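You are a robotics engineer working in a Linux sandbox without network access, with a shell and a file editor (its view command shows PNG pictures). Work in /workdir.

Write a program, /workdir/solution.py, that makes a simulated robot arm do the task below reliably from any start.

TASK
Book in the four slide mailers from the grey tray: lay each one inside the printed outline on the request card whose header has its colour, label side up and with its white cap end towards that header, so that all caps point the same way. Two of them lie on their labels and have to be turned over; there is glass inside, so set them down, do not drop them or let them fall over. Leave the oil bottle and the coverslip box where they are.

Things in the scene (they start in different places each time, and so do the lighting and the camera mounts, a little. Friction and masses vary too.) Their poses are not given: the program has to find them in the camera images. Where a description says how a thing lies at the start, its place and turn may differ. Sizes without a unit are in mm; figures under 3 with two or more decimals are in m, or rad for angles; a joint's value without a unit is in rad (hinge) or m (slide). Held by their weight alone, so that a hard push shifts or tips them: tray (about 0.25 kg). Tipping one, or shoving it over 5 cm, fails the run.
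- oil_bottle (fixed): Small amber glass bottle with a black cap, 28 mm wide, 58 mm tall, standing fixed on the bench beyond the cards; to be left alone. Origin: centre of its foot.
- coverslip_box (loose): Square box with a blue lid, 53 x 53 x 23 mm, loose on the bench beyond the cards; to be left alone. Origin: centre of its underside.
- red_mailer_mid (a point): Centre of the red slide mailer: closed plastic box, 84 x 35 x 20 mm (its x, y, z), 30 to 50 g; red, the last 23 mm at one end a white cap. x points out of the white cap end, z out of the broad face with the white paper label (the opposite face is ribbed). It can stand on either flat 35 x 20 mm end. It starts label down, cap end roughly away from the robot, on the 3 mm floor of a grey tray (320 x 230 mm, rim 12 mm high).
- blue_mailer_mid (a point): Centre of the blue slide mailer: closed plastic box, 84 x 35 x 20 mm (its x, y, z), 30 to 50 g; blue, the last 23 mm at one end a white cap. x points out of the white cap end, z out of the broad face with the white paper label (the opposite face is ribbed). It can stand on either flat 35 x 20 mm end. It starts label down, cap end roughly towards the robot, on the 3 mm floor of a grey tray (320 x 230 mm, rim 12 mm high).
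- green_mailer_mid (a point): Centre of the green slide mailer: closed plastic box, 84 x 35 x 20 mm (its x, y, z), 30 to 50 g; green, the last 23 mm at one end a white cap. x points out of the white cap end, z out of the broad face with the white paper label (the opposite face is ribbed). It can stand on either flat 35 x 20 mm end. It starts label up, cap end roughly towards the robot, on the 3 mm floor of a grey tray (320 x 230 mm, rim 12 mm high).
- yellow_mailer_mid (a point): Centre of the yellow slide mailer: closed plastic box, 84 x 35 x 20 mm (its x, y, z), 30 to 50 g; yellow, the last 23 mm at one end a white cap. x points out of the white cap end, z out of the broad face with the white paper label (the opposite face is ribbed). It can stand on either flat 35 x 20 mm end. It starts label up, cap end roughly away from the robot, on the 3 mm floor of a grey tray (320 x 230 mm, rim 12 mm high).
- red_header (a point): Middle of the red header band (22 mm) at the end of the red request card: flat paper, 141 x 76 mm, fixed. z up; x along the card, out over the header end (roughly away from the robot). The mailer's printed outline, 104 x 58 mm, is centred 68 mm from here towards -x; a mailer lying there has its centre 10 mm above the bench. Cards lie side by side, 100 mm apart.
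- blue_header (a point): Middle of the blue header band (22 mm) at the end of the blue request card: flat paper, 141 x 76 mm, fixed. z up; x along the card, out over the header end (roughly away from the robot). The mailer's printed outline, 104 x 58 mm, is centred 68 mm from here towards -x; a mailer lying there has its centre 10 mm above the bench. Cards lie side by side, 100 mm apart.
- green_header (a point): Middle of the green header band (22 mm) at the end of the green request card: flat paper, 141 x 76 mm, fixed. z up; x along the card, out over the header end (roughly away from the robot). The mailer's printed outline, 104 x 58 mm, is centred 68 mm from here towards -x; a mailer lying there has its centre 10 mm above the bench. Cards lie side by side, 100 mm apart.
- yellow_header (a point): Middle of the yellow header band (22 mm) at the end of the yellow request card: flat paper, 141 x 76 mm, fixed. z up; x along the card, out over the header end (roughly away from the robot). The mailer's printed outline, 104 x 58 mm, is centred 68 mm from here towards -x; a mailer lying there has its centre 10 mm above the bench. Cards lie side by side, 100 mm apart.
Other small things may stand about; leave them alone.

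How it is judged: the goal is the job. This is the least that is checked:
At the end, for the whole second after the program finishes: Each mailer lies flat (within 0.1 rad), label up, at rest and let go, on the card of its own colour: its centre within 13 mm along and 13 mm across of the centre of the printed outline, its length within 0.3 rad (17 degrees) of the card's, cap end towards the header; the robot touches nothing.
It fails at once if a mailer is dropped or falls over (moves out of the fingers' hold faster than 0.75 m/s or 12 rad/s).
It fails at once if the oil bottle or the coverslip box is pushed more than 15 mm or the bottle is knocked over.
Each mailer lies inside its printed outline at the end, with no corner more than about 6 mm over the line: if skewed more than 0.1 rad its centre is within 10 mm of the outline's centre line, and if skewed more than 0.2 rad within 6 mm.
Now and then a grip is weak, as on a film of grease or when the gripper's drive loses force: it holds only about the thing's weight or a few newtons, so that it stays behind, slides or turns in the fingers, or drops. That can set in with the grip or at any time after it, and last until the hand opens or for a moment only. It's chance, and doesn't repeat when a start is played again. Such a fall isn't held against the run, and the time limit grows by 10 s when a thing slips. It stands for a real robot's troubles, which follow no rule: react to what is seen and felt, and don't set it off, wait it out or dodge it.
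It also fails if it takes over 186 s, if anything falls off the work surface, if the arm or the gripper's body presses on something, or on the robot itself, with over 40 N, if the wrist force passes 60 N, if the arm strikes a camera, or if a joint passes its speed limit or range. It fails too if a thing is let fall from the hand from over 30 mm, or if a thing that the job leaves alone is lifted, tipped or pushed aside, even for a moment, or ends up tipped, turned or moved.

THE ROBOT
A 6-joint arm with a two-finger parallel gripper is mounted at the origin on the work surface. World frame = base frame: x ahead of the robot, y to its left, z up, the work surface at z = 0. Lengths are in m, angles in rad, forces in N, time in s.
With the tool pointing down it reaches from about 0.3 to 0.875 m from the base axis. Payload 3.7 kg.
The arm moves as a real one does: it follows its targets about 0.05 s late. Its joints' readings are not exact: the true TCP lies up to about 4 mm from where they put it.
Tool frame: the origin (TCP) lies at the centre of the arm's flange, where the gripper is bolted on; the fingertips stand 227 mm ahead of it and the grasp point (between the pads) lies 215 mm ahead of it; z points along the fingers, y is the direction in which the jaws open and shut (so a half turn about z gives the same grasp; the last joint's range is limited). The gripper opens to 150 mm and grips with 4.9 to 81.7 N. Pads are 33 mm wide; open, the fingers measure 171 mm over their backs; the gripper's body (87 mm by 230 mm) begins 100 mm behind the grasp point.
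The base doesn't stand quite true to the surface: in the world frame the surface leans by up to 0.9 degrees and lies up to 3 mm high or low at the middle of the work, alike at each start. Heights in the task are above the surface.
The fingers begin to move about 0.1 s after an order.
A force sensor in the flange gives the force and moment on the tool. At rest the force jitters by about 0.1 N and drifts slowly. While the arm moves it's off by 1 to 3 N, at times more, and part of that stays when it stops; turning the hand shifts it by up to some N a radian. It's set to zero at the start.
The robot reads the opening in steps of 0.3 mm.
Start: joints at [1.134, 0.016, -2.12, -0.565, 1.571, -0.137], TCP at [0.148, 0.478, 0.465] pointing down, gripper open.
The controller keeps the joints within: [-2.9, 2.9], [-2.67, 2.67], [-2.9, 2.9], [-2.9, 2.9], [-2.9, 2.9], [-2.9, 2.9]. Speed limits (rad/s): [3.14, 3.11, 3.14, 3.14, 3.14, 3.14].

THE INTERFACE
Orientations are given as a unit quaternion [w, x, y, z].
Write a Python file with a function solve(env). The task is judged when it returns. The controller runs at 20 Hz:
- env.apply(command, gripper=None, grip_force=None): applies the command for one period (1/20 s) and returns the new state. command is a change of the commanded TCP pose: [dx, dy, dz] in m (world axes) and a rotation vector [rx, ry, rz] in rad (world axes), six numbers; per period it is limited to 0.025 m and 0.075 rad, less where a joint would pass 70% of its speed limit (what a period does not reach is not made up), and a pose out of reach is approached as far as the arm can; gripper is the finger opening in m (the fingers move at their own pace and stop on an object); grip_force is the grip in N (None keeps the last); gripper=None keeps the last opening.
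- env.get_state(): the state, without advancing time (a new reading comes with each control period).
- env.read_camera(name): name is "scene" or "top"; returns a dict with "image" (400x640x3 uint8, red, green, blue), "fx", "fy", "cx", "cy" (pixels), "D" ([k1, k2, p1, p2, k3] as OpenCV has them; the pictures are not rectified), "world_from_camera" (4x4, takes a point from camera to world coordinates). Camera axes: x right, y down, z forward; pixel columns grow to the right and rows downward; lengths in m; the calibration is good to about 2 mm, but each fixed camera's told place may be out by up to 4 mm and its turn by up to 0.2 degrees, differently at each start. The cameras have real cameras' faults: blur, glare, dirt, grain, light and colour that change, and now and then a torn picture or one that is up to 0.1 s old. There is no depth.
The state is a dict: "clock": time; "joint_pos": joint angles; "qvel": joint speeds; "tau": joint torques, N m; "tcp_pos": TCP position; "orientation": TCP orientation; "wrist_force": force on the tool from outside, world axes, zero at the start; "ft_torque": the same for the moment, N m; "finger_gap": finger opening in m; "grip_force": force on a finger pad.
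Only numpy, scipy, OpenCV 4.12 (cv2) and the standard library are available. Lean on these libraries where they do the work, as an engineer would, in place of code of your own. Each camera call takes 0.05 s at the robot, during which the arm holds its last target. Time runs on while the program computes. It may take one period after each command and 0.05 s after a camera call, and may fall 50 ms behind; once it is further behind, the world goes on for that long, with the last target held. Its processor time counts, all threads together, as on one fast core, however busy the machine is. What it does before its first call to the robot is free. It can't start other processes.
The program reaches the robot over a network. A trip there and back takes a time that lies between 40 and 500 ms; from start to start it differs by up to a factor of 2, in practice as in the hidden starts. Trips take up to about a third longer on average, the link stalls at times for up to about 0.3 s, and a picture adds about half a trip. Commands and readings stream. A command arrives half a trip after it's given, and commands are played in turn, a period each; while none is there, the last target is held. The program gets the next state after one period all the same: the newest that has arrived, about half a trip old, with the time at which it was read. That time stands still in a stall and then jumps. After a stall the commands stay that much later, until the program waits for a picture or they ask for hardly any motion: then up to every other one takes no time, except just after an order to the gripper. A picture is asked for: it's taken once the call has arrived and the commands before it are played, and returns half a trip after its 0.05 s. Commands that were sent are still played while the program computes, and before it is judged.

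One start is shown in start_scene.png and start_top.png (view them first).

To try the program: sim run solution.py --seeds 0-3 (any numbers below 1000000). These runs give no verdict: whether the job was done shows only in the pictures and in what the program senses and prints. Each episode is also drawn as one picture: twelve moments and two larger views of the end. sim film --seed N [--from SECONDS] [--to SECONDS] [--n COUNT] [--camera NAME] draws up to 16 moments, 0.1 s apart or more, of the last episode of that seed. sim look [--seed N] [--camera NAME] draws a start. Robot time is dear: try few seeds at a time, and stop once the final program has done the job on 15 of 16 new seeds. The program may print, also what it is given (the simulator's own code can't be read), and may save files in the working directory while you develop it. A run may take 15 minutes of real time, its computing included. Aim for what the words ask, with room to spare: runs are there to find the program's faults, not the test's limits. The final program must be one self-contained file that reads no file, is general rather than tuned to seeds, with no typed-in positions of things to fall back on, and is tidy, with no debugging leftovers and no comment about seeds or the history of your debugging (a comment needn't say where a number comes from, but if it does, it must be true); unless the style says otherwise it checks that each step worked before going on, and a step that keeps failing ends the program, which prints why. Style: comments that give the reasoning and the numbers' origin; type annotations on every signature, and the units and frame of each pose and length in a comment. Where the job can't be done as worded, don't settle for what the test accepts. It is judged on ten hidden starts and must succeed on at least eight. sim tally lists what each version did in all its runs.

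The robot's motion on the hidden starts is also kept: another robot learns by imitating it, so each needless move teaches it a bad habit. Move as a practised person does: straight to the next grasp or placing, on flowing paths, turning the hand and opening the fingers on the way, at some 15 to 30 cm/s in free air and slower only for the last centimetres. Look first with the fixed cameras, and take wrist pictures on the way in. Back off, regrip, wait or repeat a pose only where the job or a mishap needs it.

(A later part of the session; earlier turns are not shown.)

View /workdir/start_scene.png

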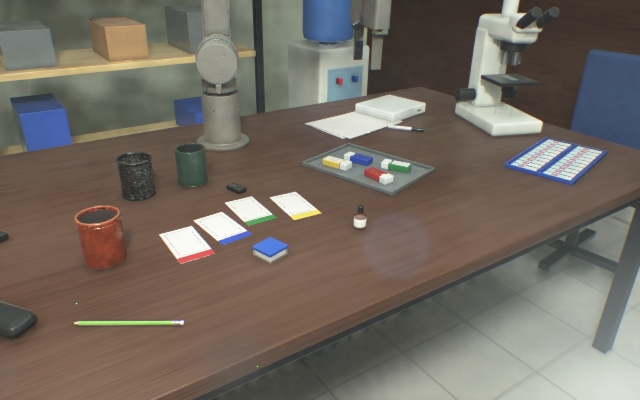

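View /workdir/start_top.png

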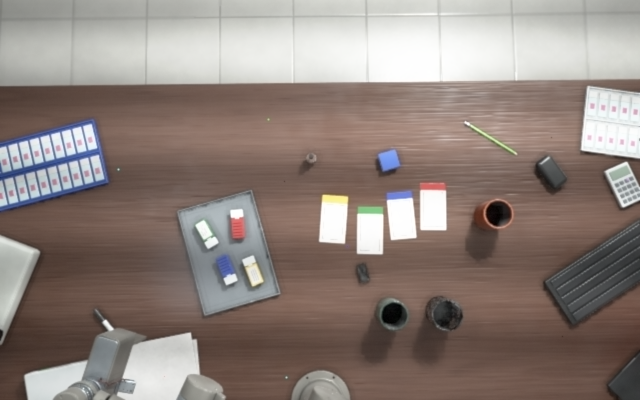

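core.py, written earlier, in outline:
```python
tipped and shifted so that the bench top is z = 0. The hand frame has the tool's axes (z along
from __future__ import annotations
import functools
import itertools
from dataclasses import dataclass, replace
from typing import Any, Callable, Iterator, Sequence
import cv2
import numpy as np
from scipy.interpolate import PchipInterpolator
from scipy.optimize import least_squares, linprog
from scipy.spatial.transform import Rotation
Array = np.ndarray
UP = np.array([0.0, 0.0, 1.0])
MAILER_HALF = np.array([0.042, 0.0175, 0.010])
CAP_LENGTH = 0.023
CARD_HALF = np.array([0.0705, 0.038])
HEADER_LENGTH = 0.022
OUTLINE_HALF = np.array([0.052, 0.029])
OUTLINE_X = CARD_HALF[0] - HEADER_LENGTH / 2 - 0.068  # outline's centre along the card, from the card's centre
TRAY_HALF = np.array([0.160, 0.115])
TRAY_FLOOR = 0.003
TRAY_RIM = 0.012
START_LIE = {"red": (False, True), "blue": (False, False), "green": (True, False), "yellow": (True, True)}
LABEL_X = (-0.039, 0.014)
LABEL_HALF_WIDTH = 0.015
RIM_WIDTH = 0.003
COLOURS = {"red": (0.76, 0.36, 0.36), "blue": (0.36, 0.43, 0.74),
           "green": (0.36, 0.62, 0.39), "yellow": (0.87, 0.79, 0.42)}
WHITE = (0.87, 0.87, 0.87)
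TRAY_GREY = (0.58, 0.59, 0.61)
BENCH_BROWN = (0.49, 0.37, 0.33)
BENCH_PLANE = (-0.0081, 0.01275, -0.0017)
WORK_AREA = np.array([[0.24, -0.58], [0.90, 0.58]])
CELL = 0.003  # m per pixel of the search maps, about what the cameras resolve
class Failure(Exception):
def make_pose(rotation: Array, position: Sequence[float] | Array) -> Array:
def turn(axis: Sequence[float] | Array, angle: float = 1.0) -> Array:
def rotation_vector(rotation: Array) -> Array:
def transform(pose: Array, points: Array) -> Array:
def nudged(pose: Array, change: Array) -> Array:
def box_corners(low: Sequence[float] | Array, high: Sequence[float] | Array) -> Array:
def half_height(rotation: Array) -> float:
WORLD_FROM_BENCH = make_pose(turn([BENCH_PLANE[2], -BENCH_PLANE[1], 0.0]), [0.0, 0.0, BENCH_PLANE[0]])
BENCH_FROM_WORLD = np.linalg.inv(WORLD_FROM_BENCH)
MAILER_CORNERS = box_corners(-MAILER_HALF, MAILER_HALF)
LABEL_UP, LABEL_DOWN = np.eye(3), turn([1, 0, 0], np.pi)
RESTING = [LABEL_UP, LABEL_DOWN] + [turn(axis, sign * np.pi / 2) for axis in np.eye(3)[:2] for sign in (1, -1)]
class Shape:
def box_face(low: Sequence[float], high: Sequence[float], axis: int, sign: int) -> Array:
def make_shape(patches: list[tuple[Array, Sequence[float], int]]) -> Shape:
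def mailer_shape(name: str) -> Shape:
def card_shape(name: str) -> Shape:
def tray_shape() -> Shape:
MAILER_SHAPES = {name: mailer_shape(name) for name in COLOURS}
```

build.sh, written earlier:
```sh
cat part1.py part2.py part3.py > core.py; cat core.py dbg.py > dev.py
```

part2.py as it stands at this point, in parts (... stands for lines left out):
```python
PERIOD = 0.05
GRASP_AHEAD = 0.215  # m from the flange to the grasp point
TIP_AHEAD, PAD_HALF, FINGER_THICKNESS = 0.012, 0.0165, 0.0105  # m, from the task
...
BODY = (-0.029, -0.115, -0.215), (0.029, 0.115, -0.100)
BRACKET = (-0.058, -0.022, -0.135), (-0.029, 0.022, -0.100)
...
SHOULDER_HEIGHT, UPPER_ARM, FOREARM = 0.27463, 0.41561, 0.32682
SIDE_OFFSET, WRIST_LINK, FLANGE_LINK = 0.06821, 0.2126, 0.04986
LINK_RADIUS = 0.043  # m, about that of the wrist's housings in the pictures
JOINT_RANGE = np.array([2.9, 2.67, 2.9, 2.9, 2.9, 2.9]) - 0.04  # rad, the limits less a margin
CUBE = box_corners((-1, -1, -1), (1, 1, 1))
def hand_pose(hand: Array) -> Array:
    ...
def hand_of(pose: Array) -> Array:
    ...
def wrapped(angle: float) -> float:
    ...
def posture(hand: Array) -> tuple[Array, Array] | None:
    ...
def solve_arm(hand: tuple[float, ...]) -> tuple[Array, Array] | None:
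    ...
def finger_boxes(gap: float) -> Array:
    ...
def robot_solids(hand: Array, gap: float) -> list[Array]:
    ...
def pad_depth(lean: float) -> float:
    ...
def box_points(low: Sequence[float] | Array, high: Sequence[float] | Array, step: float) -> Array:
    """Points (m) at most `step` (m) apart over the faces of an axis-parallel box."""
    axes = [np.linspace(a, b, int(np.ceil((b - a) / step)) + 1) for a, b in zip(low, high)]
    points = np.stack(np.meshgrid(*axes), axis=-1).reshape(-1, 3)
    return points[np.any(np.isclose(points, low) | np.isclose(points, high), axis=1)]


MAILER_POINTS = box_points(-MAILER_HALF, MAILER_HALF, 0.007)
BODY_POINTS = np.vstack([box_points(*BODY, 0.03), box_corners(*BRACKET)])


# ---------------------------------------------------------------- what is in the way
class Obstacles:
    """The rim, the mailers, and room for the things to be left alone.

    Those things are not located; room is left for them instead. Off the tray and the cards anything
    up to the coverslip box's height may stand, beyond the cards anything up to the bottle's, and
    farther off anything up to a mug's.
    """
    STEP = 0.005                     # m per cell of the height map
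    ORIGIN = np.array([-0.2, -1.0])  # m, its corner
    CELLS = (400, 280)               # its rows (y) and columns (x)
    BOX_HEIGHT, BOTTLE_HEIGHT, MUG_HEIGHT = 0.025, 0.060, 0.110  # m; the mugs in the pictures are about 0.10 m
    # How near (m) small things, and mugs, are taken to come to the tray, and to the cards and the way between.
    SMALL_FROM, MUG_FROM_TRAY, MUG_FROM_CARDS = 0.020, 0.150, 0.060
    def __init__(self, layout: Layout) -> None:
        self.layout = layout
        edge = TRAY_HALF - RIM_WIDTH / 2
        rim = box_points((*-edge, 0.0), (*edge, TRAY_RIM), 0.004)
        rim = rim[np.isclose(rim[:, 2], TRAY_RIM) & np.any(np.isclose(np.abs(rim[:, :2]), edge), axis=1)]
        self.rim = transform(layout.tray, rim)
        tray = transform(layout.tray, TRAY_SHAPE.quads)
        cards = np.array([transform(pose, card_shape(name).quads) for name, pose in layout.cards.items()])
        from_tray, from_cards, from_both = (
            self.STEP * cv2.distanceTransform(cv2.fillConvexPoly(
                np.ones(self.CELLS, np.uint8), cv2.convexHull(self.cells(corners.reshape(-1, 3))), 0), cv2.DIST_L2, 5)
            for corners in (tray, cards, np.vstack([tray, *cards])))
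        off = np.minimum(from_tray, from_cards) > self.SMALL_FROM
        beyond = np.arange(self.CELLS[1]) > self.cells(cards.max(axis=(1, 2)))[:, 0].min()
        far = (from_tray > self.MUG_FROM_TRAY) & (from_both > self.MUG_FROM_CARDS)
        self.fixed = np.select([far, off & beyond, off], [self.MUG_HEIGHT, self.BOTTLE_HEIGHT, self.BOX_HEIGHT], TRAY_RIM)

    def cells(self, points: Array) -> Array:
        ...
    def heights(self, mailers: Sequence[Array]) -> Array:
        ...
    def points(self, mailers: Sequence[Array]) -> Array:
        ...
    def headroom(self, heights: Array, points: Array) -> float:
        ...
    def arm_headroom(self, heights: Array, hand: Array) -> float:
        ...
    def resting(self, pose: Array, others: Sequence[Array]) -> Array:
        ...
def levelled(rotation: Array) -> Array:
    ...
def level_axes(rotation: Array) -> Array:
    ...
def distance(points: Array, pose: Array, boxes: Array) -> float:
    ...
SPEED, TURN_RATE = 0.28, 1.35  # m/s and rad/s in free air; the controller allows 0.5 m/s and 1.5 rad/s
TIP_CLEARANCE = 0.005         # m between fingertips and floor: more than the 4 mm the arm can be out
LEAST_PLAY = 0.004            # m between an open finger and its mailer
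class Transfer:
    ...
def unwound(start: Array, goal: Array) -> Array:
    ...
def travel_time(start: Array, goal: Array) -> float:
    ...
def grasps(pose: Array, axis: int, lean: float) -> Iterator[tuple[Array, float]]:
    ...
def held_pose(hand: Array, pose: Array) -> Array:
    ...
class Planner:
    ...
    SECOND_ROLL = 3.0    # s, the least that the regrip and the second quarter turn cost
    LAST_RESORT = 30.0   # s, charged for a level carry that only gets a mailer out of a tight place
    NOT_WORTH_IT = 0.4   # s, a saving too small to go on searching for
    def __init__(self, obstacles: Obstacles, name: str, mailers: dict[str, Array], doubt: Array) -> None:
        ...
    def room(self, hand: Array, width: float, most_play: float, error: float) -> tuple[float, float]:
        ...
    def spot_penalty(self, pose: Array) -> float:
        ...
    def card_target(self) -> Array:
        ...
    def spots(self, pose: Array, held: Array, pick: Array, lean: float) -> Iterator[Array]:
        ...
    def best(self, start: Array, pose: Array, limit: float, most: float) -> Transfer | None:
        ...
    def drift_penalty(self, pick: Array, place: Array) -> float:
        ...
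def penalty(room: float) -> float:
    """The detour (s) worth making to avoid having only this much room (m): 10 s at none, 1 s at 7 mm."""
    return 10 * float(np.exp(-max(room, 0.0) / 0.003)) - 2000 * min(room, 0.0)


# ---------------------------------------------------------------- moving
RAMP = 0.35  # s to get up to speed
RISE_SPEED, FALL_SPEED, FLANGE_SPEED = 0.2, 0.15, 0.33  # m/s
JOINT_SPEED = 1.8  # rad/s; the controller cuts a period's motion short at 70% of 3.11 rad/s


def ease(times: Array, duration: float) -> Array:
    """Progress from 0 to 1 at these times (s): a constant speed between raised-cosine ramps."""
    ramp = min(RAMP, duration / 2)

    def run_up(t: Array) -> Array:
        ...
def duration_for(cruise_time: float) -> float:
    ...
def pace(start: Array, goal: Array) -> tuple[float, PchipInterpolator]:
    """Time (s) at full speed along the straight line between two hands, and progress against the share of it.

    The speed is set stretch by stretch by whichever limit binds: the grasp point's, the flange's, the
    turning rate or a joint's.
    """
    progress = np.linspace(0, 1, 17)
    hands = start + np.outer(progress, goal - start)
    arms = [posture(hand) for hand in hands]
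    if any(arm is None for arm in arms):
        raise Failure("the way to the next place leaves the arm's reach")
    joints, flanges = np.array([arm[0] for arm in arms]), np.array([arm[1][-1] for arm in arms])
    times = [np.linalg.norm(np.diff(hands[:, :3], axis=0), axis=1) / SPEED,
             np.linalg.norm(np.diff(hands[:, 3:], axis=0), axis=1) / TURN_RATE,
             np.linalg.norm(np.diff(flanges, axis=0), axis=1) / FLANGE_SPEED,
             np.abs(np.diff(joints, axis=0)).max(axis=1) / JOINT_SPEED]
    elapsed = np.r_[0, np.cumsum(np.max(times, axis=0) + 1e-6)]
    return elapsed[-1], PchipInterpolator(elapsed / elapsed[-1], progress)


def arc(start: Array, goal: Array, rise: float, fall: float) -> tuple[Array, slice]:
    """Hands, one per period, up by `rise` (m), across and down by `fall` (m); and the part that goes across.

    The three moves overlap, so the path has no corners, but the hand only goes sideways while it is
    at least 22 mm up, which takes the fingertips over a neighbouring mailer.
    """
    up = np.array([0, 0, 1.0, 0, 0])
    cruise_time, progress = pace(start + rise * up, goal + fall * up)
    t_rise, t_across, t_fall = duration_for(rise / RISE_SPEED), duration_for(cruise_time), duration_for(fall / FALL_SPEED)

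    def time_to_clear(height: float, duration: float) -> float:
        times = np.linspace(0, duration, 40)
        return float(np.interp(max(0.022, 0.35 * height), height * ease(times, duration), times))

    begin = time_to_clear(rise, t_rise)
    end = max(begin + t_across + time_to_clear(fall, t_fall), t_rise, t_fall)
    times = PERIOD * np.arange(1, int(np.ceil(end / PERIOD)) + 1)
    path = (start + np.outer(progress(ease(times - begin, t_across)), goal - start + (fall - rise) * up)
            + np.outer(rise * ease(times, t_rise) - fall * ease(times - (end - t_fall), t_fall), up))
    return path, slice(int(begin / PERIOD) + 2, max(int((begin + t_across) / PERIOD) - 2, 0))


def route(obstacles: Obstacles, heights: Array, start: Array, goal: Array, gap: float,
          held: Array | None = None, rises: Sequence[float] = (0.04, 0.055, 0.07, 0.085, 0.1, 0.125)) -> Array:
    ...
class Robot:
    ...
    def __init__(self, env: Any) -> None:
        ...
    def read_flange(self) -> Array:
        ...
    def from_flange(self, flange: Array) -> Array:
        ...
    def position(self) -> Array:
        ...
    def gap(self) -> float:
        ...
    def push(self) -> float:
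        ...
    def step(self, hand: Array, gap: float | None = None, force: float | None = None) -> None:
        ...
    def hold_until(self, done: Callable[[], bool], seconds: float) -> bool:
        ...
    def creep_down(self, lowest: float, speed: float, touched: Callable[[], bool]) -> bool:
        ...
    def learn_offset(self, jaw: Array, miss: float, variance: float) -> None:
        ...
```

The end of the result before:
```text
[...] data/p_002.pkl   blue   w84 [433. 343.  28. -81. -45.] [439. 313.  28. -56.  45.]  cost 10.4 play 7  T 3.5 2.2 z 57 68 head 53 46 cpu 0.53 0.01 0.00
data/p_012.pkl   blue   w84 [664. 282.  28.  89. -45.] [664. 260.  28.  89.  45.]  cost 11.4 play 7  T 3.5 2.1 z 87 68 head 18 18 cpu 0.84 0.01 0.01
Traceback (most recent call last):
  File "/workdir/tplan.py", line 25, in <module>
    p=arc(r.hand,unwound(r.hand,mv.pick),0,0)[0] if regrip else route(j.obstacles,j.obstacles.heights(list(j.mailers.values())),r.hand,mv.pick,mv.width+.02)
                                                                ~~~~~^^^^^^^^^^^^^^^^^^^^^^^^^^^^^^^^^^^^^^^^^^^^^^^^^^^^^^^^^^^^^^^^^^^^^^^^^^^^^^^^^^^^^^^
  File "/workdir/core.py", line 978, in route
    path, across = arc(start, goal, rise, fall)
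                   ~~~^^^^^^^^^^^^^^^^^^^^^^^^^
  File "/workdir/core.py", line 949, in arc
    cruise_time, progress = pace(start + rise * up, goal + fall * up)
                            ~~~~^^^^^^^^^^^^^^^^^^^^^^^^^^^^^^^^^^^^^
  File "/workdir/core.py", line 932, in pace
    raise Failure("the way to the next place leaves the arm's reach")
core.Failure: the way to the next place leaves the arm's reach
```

```bash
cd /workdir; python3 - <<'E'
s=open('part2.py').read()
def rep(a,b):
    global s
    assert a in s,a
    s=s.replace(a,b)
rep('''def pace(''','''def between(start: Array, goal: Array, progress: Array) -> Array:
    """Hands on the straight line between two, for progress from 0 to 1.

    During a wide yaw the hand comes nearer upright, since fingers that sweep past pointing away
    from the robot would pull the wrist down and in towards the base.
    """
    hands = start + np.outer(progress, goal - start)
    upright = min(abs(goal[3] - start[3]) / np.pi, 1.0)
    hands[:, 4] *= 1 - 3 * upright * progress * (1 - progress)
    return hands


def pace(''')
rep("along the straight line between two hands, and","from one hand to another, and")
rep("hands = start + np.outer(progress, goal - start)\n    arms","hands = between(start, goal, progress)\n    arms")
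rep('''    path = (start + np.outer(progress(ease(times - begin, t_across)), goal - start + (fall - rise) * up)
''','''    path = (between(start, goal + (fall - rise) * up, progress(ease(times - begin, t_across)))
''')
open('part2.py','w').write(s)
E
sh build.sh; export OMP_NUM_THREADS=1 OPENBLAS_NUM_THREADS=1; python3 tplan.py | tail -n +7 > data/plan.txt; tail -1 data/plan.txt; wc -l data/plan.txt; awk '/^data/{d=$0} /cost/{for(i=1;i<=NF;i++){if($i=="cost")c=$(i+1); if($i=="T"){a=$(i+1);b=$(i+2)}} if(c>10||a>3.8||b>4.2)print d,$0}' data/plan.txt
```

```text
[216.  19.  70. 167.]
169 data/plan.txt
data/p_002.pkl   blue   w84 [433. 343.  28. -81. -45.] [439. 313.  28. -56.  45.]  cost 10.4 play 7  T 3.5 2.2 z 57 68 head 53 46 cpu 0.53 0.01 0.00
data/p_012.pkl   blue   w84 [664. 282.  28.  89. -45.] [664. 260.  28.  89.  45.]  cost 11.4 play 7  T 3.5 2.1 z 87 68 head 18 18 cpu 0.82 0.01 0.00
data/p_012.pkl   red    w84 [535. 195.  28.  67.  45.] [517. 193.  28. -68. -45.]  cost 56.6 play 8 TIGHT T 3.2 3.1 z 95 68 head 3 39 cpu 0.46 0.01 0.01
data/p_012.pkl   red    w84 [507. 218.  28. 112. -68.] [ 493. -337.   22.  -84.   22.]  cost 36.7 play 8  T 3.6 4.0 z 68 77 head 13 -6 cpu 0.01 0.01 0.01
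data/p_016.pkl   blue   w84 [583. 206.  28. -75.  45.] [595.  89.  28. -75. -45.]  cost 10.1 play 8  T 2.9 2.3 z 79 68 head 18 18 cpu 0.43 0.01 0.00
data/p_019.pkl   red    w84 [642. 141.  28.  61. -45.] [606.  80.  28.  61.  45.]  cost 18.0 play 7  T 3.3 2.2 z 65 68 head 18 18 cpu 0.24 0.01 0.00
data/p_019.pkl   red    w84 [620. 107.  28.  61. -45.] [557. -64.  25.  90.  45.] R cost 13.6 play 7  T 1.6 2.5 z 28 65 head 39 15 cpu 0.00 0.00 0.01
data/p_023.pkl   red    w84 [500. 199.  28.  46. -45.] [464. 150.  28. 110.  45.]  cost 55.7 play 7  T 3.0 2.5 z 64 68 head 53 46 cpu 0.18 0.00 0.00
data/p_023.pkl   red    w84 [455. 177.  28. -70.  60.] [ 528. -360.   24.  -97.  -30.]  cost 51.7 play 7  T 4.0 3.5 z 68 79 head 16 -14 cpu 0.00 0.01 0.01
```

```bash
cd /workdir; python3 - <<'E'
s=open('part2.py').read()
def rep(a,b):
    global s
    assert a in s,a
    s=s.replace(a,b)
rep("for corners in (tray, cards, np.vstack([tray, *cards])))","for corners in (tray, cards, np.vstack([tray, *(cards + lengthwise), *(cards - lengthwise)])))")
rep("        from_tray, from_cards, from_both = (","        lengthwise = np.array([self.MUG_FROM_ENDS - self.MUG_FROM_CARDS, 0.0, 0.0])\n        from_tray, from_cards, from_both = (")
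rep('''    # How near (m) small things, and mugs, are taken to come to the tray, and to the cards and the way between.
    SMALL_FROM, MUG_FROM_TRAY, MUG_FROM_CARDS = 0.020, 0.150, 0.060''','''    # How near (m) small things are taken to come to the tray and the cards; and mugs to the tray,
    # to the side of the row of cards, and to the cards' ends.
    SMALL_FROM, MUG_FROM_TRAY, MUG_FROM_CARDS, MUG_FROM_ENDS = 0.020, 0.150, 0.055, 0.095''')
rep("JOINT_SPEED = 1.8","JOINT_SPEED = 1.6");rep("np.linspace(0, 1, 17)","np.linspace(0, 1, 25)")
open('part2.py','w').write(s)
E
sh build.sh; export OMP_NUM_THREADS=1 OPENBLAS_NUM_THREADS=1; python3 tplan.py | tail -n +7 > data/plan.txt; tail -1 data/plan.txt; wc -l data/plan.txt; awk '/^data/{d=$0} /cost/{for(i=1;i<=NF;i++){if($i=="cost")c=$(i+1); if($i=="T"){a=$(i+1);b=$(i+2)}} if(c>10||a>3.8||b>4.2)print d,$0}' data/plan.txt; sim run dev.py --seeds 0,4
```

```text
[174.  19.  69. 167.]
169 data/plan.txt
data/p_012.pkl   blue   w84 [664. 267.  28. -91. -45.] [658. 248.  28. -91.  45.]  cost 10.5 play 7  T 2.5 2.1 z 87 68 head 18 23 cpu 0.51 0.01 0.00
data/p_012.pkl   red    w84 [535. 195.  28.  67.  45.] [513. 270.  28. 116. -45.]  cost 22.4 play 8 TIGHT T 2.6 2.4 z 95 68 head 3 18 cpu 0.44 0.01 0.01
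data/p_016.pkl   blue   w84 [583. 206.  28. -75.  45.] [595.  89.  28. -75. -45.]  cost 10.1 play 8  T 3.0 2.4 z 80 68 head 18 18 cpu 0.47 0.01 0.01
data/p_019.pkl   red    w84 [642. 141.  28.  61. -45.] [606.  80.  28.  61.  45.]  cost 18.0 play 7  T 3.3 2.3 z 65 68 head 18 18 cpu 0.25 0.01 0.00
data/p_019.pkl   red    w84 [620. 107.  28.  61. -45.] [557. -64.  25.  90.  45.] R cost 13.6 play 7  T 1.6 2.6 z 28 65 head 39 15 cpu 0.00 0.00 0.00
data/p_023.pkl   red    w84 [500. 199.  28.  46. -45.] [464. 150.  28. 110.  45.]  cost 10.3 play 7  T 3.2 2.6 z 65 68 head 53 46 cpu 0.13 0.01 0.01
data/p_023.pkl   red    w84 [455. 177.  28. -70.  60.] [ 528. -360.   24.  -97.  -30.]  cost 6.2 play 7  T 4.2 3.5 z 68 79 head 16 11 cpu 0.01 0.01 0.01
seed 0: ran (44.65 s, 2.07 s of it while the program computed)
  peaks (forces smoothed over 0.04 s; joint_speed as a share of its limit): {'wrist_N': 9.94, 'joint_speed': 0.54}
  printed:
    0.0 plan yellow w35 pick [637.5 296.6  20.  -19.8   0. ] place [547.5 -47.1  17.    5.3   0. ] play 12 6 cost 4.6 
    8.4   set touched True early 2.6 like 0.00 err [-1.8 -1.1 -0.   0.  -0.  -3.3] off [0. 0. 0.] [3. 3.]
    8.6 plan green w35 pick [615.6 221.3  20.   -7.9   0. ] place [ 549.3 -249.9   17.  -177.6    0. ] play 12 6 cost 7.0 
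    15.3   set touched True early 0.2 like 0.61 err [-0.8  0.7 -0.   0.   0.  -6.6] off [ 0.  -0.4  0. ] [3. 2.]
    15.5 plan red w84 pick [485.6 317.2  28.2 -77.4 -45. ] place [612.8 259.5  28.2 -77.4  45. ] play 12 6 cost 9.5 
    21.8   set touched True early 2.3 like 0.89 err [ 2.2 -4.4  0.   0.  -0.  -1.8] off [ 0.6 -0.4  0. ] [0.9 1.9]
    22.1 plan red w84 pick [620.  230.   28.2 -77.4 -45. ] place [ 580.6 -135.4   25.2  -91.5   45. ] play 8 6 cost 4.2 
    27.6   set touched True early -0.4 like 0.75 err [-1.4 -2.5 -0.   0.   0.   0.3] off [ 1.1 -0.9  0. ] [0.7 1.9]
    27.8 plan blue w84 pick [ 457.2  233.7   28.2 -106.9   45. ] place [555.8 251.9  28.2 -64.2 -45. ] play 8 6 cost 9.6 
    34.6   set touched False early -2.7 like 0.94 err [ 0.9 -1.5 -0.   0.  -0.  -0.3] off [ 1.1 -1.   0. ] [0.7 1.7]
    34.9 plan blue w84 pick [543.3 277.9  28.3 -64.2  60. ] place [ 532.9 -343.2   23.6   91.6  -30. ] play 7 6 cost 5.3 
    41.9   set touched True early -1.1 like 0.82 err [ 0.7 -1.6 -0.   0.  -0.  -0.1] off [ 1.  -0.9  0. ] [0.6 1.6]
    DONE 43.1
    red [-1.3 -2.5 -0.5] margin 8.6 | blue [ 0.6 -1.9 -1.2] margin 8.6 | green [-0.2 -0.5 -1.6] margin 9.3 | yellow [-2.8 -1.  -1.3] margin 6.8 | id 549
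seed 4: ran (61.02 s, 4.8 s of it while the program computed)
  peaks (forces smoothed over 0.04 s; joint_speed as a share of its limit): {'wrist_N': 8.67, 'joint_speed': 0.62}
  printed:
    0.0 plan yellow w35 pick [508.  127.2  20.   33.8   0. ] place [542.7 -52.2  17.    1.8   0. ] play 12 6 cost 3.8 
    7.8   set touched True early 0.9 like 0.00 err [ 1.1  1.6 -0.   0.   0.  -3.5] off [0. 0. 0.] [3. 3.]
    8.1 plan green w35 pick [483.8 213.3  20.   11.4   0. ] place [ 528.6 -245.8   17.  -179.3    0. ] play 12 6 cost 7.7 
    14.8   set touched True early 0.8 like 0.46 err [-8.2 -0.6 -0.  -0.   0.   2.9] off [0. 0. 0.] [3. 3.]
    15.1 plan red w84 pick [623.4 133.8  28.2 -90.1  45. ] place [626.4 111.3  28.2 -78.6 -45. ] play 12 6 cost 9.6 
    21.8   set touched True early -2.5 like 0.96 err [-0.9 -0.3  0.  -0.  -0.  -0.1] off [4.5 0.6 0. ] [0.9 2.8]
    22.0 plan red w84 pick [620.  140.4  28.2 -78.6  45. ] place [ 527.5 -150.    25.2  -90.2  -45. ] play 8 6 cost 4.4 
    27.8   set touched False early -2.7 like 0.67 err [-2.   1.9  0.   0.  -0.  -9.7] off [5.  0.1 0. ] [0.8 2.8]
    28.1 plan blue w84 pick [598.6 233.   28.2 103.4 -45. ] place [526.5 228.   28.2 -68.1  45. ] play 8 6 cost 12.1 
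    38.8   set touched False early -2.3 like 0.84 err [ 1.  -2.9  0.   0.   0.   0.2] off [5.  0.3 0. ] [0.7 2.3]
    39.1 plan blue w84 pick [537.2 201.1  28.3 -68.1 -60. ] place [ 503.9 -334.7   23.6  -93.5   30. ] play 8 6 cost 4.9 
    46.9   set touched False early -2.3 like 0.63 err [-3.3  2.3  0.  -0.   0.   0.7] off [ 5.7 -1.1  0. ] [0.6 2.2]
    red mailer: it is not in its outline
    50.4 plan green w84 pick [ 517.8 -244.3   17.   -89.5    0. ] place [ 528.6 -245.8   17.   -89.3    0. ] play 7 6 cost 0.7 
    54.8   set touched True early 0.8 like 0.00 err [ 0.  0.  0.  0.  0. -0.] off [ 5.7 -1.1  0. ] [0.6 2.2]
    blue mailer: it is not in its outline
    DONE 59.5
    yellow [ 0.1  0.3 -0.9] margin 9.7 | green [-1.3 -0.1 -0.3] margin 8.7 | red [-0.   2.9 -1.4] margin 7.5 | blue [-2.   0.8 -1.1] margin 7.7 | id 540
seed 0 drawn, picture: /workdir/pics/film_35_0.png
seed 4 drawn, picture: /workdir/pics/film_35_4.png
2 run
```

View /workdir/pics/film_35_0.png

```bash
cd /workdir; cat > ld.py <<'E'
from core import *
import pickle,sys
np.set_printoptions(precision=1,suppress=True,linewidth=200)
def load(i):
    log,rec,lay,fv=pickle.load(open('data/run_%s.pkl'%i,'rb'))
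    fv=[View(**v) for v in fv]
    for r in rec:
        if 'views' in r[1]: r[1]['views']=[View(**dict(v,image=v['image'].astype('float32'),backdrop=f.backdrop)) for v,f in zip(r[1]['views'],fv)]
    return log,rec,Layout(**lay),fv
def crop(v,poses,n=40,z=4):
    c=np.round(v.project(poses[0][:3,3]));im=cv2.getRectSubPix(v.image,(2*n+1,2*n+1),tuple(c));fr=cv2.getRectSubPix(v.free,(2*n+1,2*n+1),tuple(c))
    im=cv2.resize((im*230).clip(0,255).astype('uint8'),None,fx=z,fy=z,interpolation=cv2.INTER_CUBIC)[...,::-1].copy()
    cs,_=cv2.findContours(cv2.resize(1-fr,None,fx=z,fy=z,interpolation=0),cv2.RETR_LIST,1);cv2.drawContours(im,cs,-1,(255,0,255),1)
    for p,col in zip(poses,[(0,0,0),(255,255,0)]):
        sh=MAILER_SHAPES['red'];seen,_=facing(sh,p,v)
        for q in sh.quads[seen][:-1 if seen[-1] else None]: cv2.polylines(im,[((v.project(transform(p,q))-c+n+.5)*z*16).astype(np.int32)],True,col,1,cv2.LINE_AA,4)
    return im
E
cat > v1.py <<'E'
from ld import *
rows=[]
for i in sys.argv[1:]:
    log,rec,lay,fv=load(i)
    S=[r for r in rec if r[0]=='set'][:6]
    for cam in (0,1): rows.append(np.hstack([crop(r[1]['views'][cam],[r[1]['seen']['pose']]) for r in S]))
    for r in S:
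        print(r[1]['move']['name']);k=[j for j,l in enumerate(log) if l[2]['clock']<=r[-1]][-1]
        print('  ',' '.join('%.1f/%.1f/%.1f'%((l[0][2]-r[1]['move']['place'][2])*1e3,(l[3][2]-r[1]['move']['place'][2])*1e3,l[2]['wrist_force'][2]) for l in log[k-14:k+6]))
    k=[j for j,l in enumerate(log) if l[1] is not None and l[1]<.03][0]
    print([(round(l[2]['clock'],2),round(l[2]['finger_gap']*1e3,1),round(l[2]['grip_force'],1)) for l in log[k:k+16]])
cv2.imwrite('data/m.png',np.vstack(rows))
E
python3 v1.py 549 540
```

View /workdir/data/m.png

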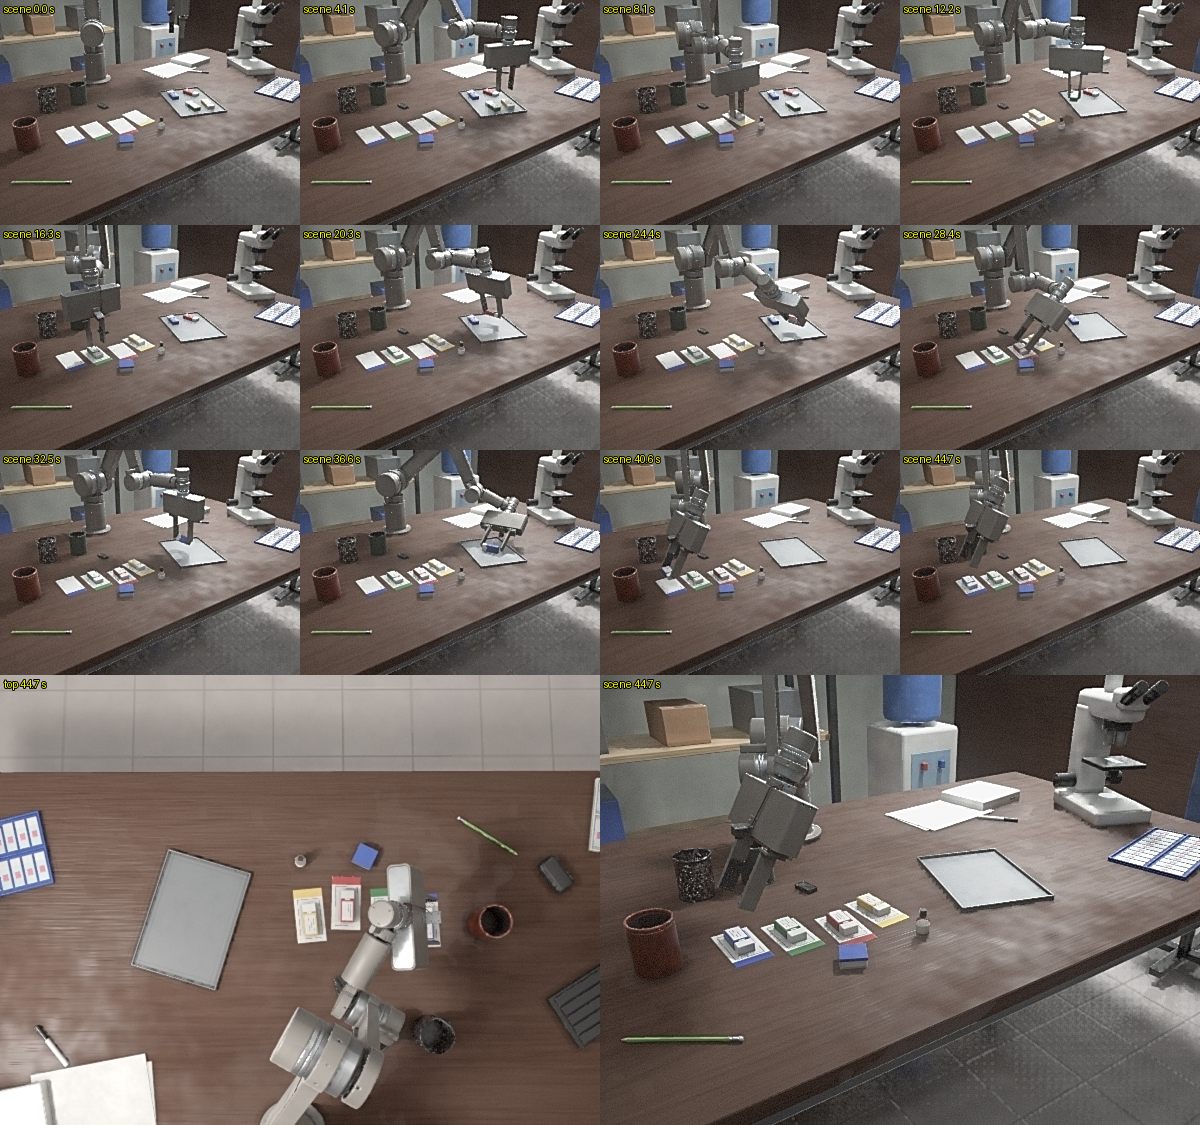

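```text
yellow
   8.4/21.6/-0.9 4.6/14.8/-0.8 2.5/9.2/-0.9 1.6/5.2/-1.7 1.5/3.1/-0.7 1.5/2.8/2.4 1.0/2.9/0.3 0.9/3.0/-0.4 0.9/3.1/-0.6 0.9/3.1/-0.5 0.9/2.9/0.6 0.9/2.9/2.2 0.9/2.8/4.1 0.8/2.8/4.3 0.8/2.6/4.5 0.8/2.1/7.6 0.8/2.1/7.6 0.8/2.1/7.5 0.8/1.7/0.2 0.8/1.4/-0.3
green
   1.5/3.9/-1.2 1.5/2.6/-1.0 1.0/2.6/-0.5 0.6/2.7/-0.3 0.6/3.0/0.1 0.6/2.9/-0.8 0.6/2.6/-0.9 0.6/2.4/-1.1 0.4/2.2/-0.8 0.2/1.9/-0.8 -0.1/1.7/-0.7 -0.3/1.3/-0.9 -0.7/0.8/-0.9 -1.2/0.4/-0.8 -1.6/0.2/6.3 -1.6/0.2/9.8 -1.6/0.2/9.8 -1.6/0.2/1.6 -1.6/-0.2/0.6 -1.6/-0.5/-0.1
red
   40.0/43.8/2.4 40.0/43.7/3.4 39.9/43.6/4.2 39.2/43.4/4.0 37.2/42.9/4.1 33.6/41.8/5.2 28.4/39.4/6.1 22.3/35.6/6.6 15.9/29.8/4.7 10.2/23.2/6.2 5.7/16.3/5.1 2.9/9.9/4.6 1.7/4.8/4.0 1.4/2.2/15.2 2.2/2.1/9.8 2.2/2.4/4.7 2.2/2.5/5.3 2.2/2.6/5.3 2.2/2.8/5.5 2.2/2.9/5.6
red
   0.3/2.4/5.2 0.3/2.1/4.8 0.1/1.9/4.9 -0.1/1.8/5.1 -0.2/1.5/5.1 -0.5/1.2/5.3 -0.8/0.9/5.3 -1.1/0.6/5.4 -1.4/0.6/5.4 -1.4/0.6/5.4 -1.4/0.6/5.4 -1.4/0.6/5.4 -1.4/-0.2/5.5 -1.9/-0.3/5.7 -2.3/-0.4/7.0 -2.3/-0.4/12.6 -2.3/-0.4/12.6 -2.3/-0.5/7.9 -2.3/-1.1/6.1 -2.3/-1.3/6.0
blue
   -0.1/0.6/-5.8 -0.6/0.8/-5.8 -1.1/1.0/-5.8 -1.1/1.1/-5.2 -1.1/0.9/-5.0 -1.1/0.4/-4.9 -1.6/-0.1/-5.9 -2.1/-0.4/-5.5 -2.4/-0.6/-5.3 -2.6/-1.1/-5.2 -3.0/-1.7/-5.2 -3.0/-2.1/-5.7 -3.0/-2.4/-5.4 -3.0/-2.7/-5.8 -3.0/-2.7/-5.6 -3.0/-2.7/-5.3 -3.0/-2.7/-5.4 -3.0/-2.7/-5.3 -3.0/-2.7/-4.8 -3.0/-2.7/-5.0
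blue
   1.5/2.9/-4.5 1.5/1.8/-4.7 1.0/1.9/-3.4 0.5/2.2/-3.7 0.2/2.6/-3.8 0.2/2.5/-4.3 0.2/2.1/-4.4 0.1/1.8/-4.3 -0.2/1.5/-4.2 -0.5/1.3/-4.2 -0.7/0.9/-4.5 -1.1/0.4/-4.4 -1.6/-0.1/-4.3 -2.1/-0.5/-4.2 -2.5/-1.1/-2.2 -2.5/-1.1/1.8 -2.5/-1.1/1.8 -2.5/-1.1/-2.5 -2.5/-1.5/-4.4 -2.5/-1.6/-4.6
[(4.8, 58.9, 0.0), (4.85, 58.9, 0.0), (4.9, 58.9, 0.0), (4.95, 54.0, 0.0), (5.0, 46.7, 0.0), (5.05, 38.4, 0.1), (5.09, 35.1, 12.0), (5.15, 35.1, 12.0), (5.42, 35.1, 5.1), (5.47, 35.1, 5.1), (5.53, 35.1, 5.1), (5.57, 35.1, 5.1), (5.62, 35.1, 5.1), (5.67, 35.1, 5.1), (5.72, 35.1, 12.0), (5.78, 35.1, 12.0)]
yellow
   21.0/34.9/0.2 14.6/27.9/0.5 9.1/20.8/0.2 5.1/14.8/0.1 2.6/7.5/-0.5 1.7/3.6/-1.1 1.5/0.9/1.3 1.5/0.9/1.3 1.0/1.0/-0.3 0.5/1.2/0.2 -0.0/1.4/-0.3 -0.5/1.6/-0.5 -0.5/1.5/-0.4 -0.5/1.1/-0.7 -0.9/0.9/4.1 -0.9/0.8/7.0 -0.9/0.8/6.8 -0.9/0.8/6.9 -0.9/0.5/-0.9 -0.9/0.3/-0.9
green
   5.9/18.2/-0.8 3.1/10.4/-1.0 1.8/6.1/-0.4 1.5/2.3/-0.2 1.5/1.3/-0.4 1.0/1.4/0.7 0.5/1.6/0.2 0.0/1.9/0.0 -0.1/2.1/-0.3 -0.1/1.9/-0.5 -0.1/1.6/-0.5 -0.4/1.4/-0.3 -0.6/1.2/-0.2 -0.8/1.0/0.4 -1.0/0.8/5.2 -1.0/0.8/8.9 -1.0/0.8/8.9 -1.0/0.8/8.9 -1.0/0.5/1.1 -1.0/0.2/0.6
red
   1.5/2.0/0.9 1.5/0.4/0.7 1.0/0.4/1.1 0.5/0.5/1.5 0.0/0.6/1.4 -0.5/0.8/1.6 -1.0/0.9/1.9 -1.1/0.6/1.8 -1.4/0.2/1.9 -1.8/-0.2/1.9 -2.2/-0.6/1.5 -2.6/-1.0/1.6 -3.0/-1.6/1.7 -3.0/-2.1/1.6 -3.0/-2.5/4.0 -3.0/-2.5/3.1 -3.0/-2.5/2.9 -3.0/-2.5/3.3 -3.0/-2.6/2.5 -3.0/-2.6/2.1
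red
   1.0/2.2/1.6 0.5/2.2/1.3 0.2/2.2/1.7 0.2/2.0/1.6 0.0/1.7/1.7 -0.3/1.3/1.7 -0.7/1.1/2.0 -0.9/0.7/2.3 -1.3/0.1/2.1 -1.8/-0.4/2.3 -2.3/-0.8/2.3 -2.8/-1.3/2.0 -3.0/-2.0/1.8 -3.0/-2.5/1.8 -3.0/-2.7/1.9 -3.0/-2.8/1.7 -3.0/-2.8/1.9 -3.0/-2.8/1.5 -3.0/-2.8/2.0 -3.0/-2.8/1.8
blue
   -3.0/-2.3/-3.7 -3.0/-2.3/-3.7 -3.0/-2.3/-3.7 -3.0/-2.3/-3.7 -3.0/-2.3/-3.7 -3.0/-2.3/-3.6 -3.0/-2.3/-3.6 -3.0/-2.3/-3.6 -3.0/-2.3/-3.7 -3.0/-2.3/-3.7 -3.0/-2.3/-3.5 -3.0/-2.3/-3.6 -3.0/-2.3/-3.6 -3.0/-2.3/-3.6 -3.0/-2.3/-3.7 -3.0/-2.3/-3.7 -3.0/-2.3/-3.8 -3.0/-2.3/-3.8 -3.0/-2.3/-3.2 -3.0/-2.2/-3.2
blue
   -3.0/-2.4/-1.8 -3.0/-2.3/-2.0 -3.0/-2.3/-1.8 -3.0/-2.4/-2.2 -3.0/-2.3/-2.1 -3.0/-2.3/-1.9 -3.0/-2.3/-1.9 -3.0/-2.3/-2.1 -3.0/-2.4/-2.0 -3.0/-2.4/-2.0 -3.0/-2.3/-2.0 -3.0/-2.3/-2.0 -3.0/-2.3/-2.1 -3.0/-2.3/-2.0 -3.0/-2.3/-2.0 -3.0/-2.3/-2.0 -3.0/-2.3/-2.1 -3.0/-2.3/-2.3 -3.0/-2.2/-1.6 -3.0/-2.2/-1.7
[(4.66, 58.9, 0.0), (4.72, 58.9, 0.0), (4.77, 58.9, 0.0), (4.81, 58.9, 0.0), (4.87, 58.9, 0.0), (4.91, 58.9, 0.0), (4.97, 54.0, 0.0), (5.02, 46.7, 0.0), (5.07, 38.4, 0.0), (5.12, 35.1, 12.0), (5.16, 35.1, 12.0), (5.61, 35.1, 12.0), (5.65, 35.1, 12.0), (5.7, 35.1, 12.0), (5.76, 35.1, 12.0), (5.81, 35.1, 12.0)]
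```

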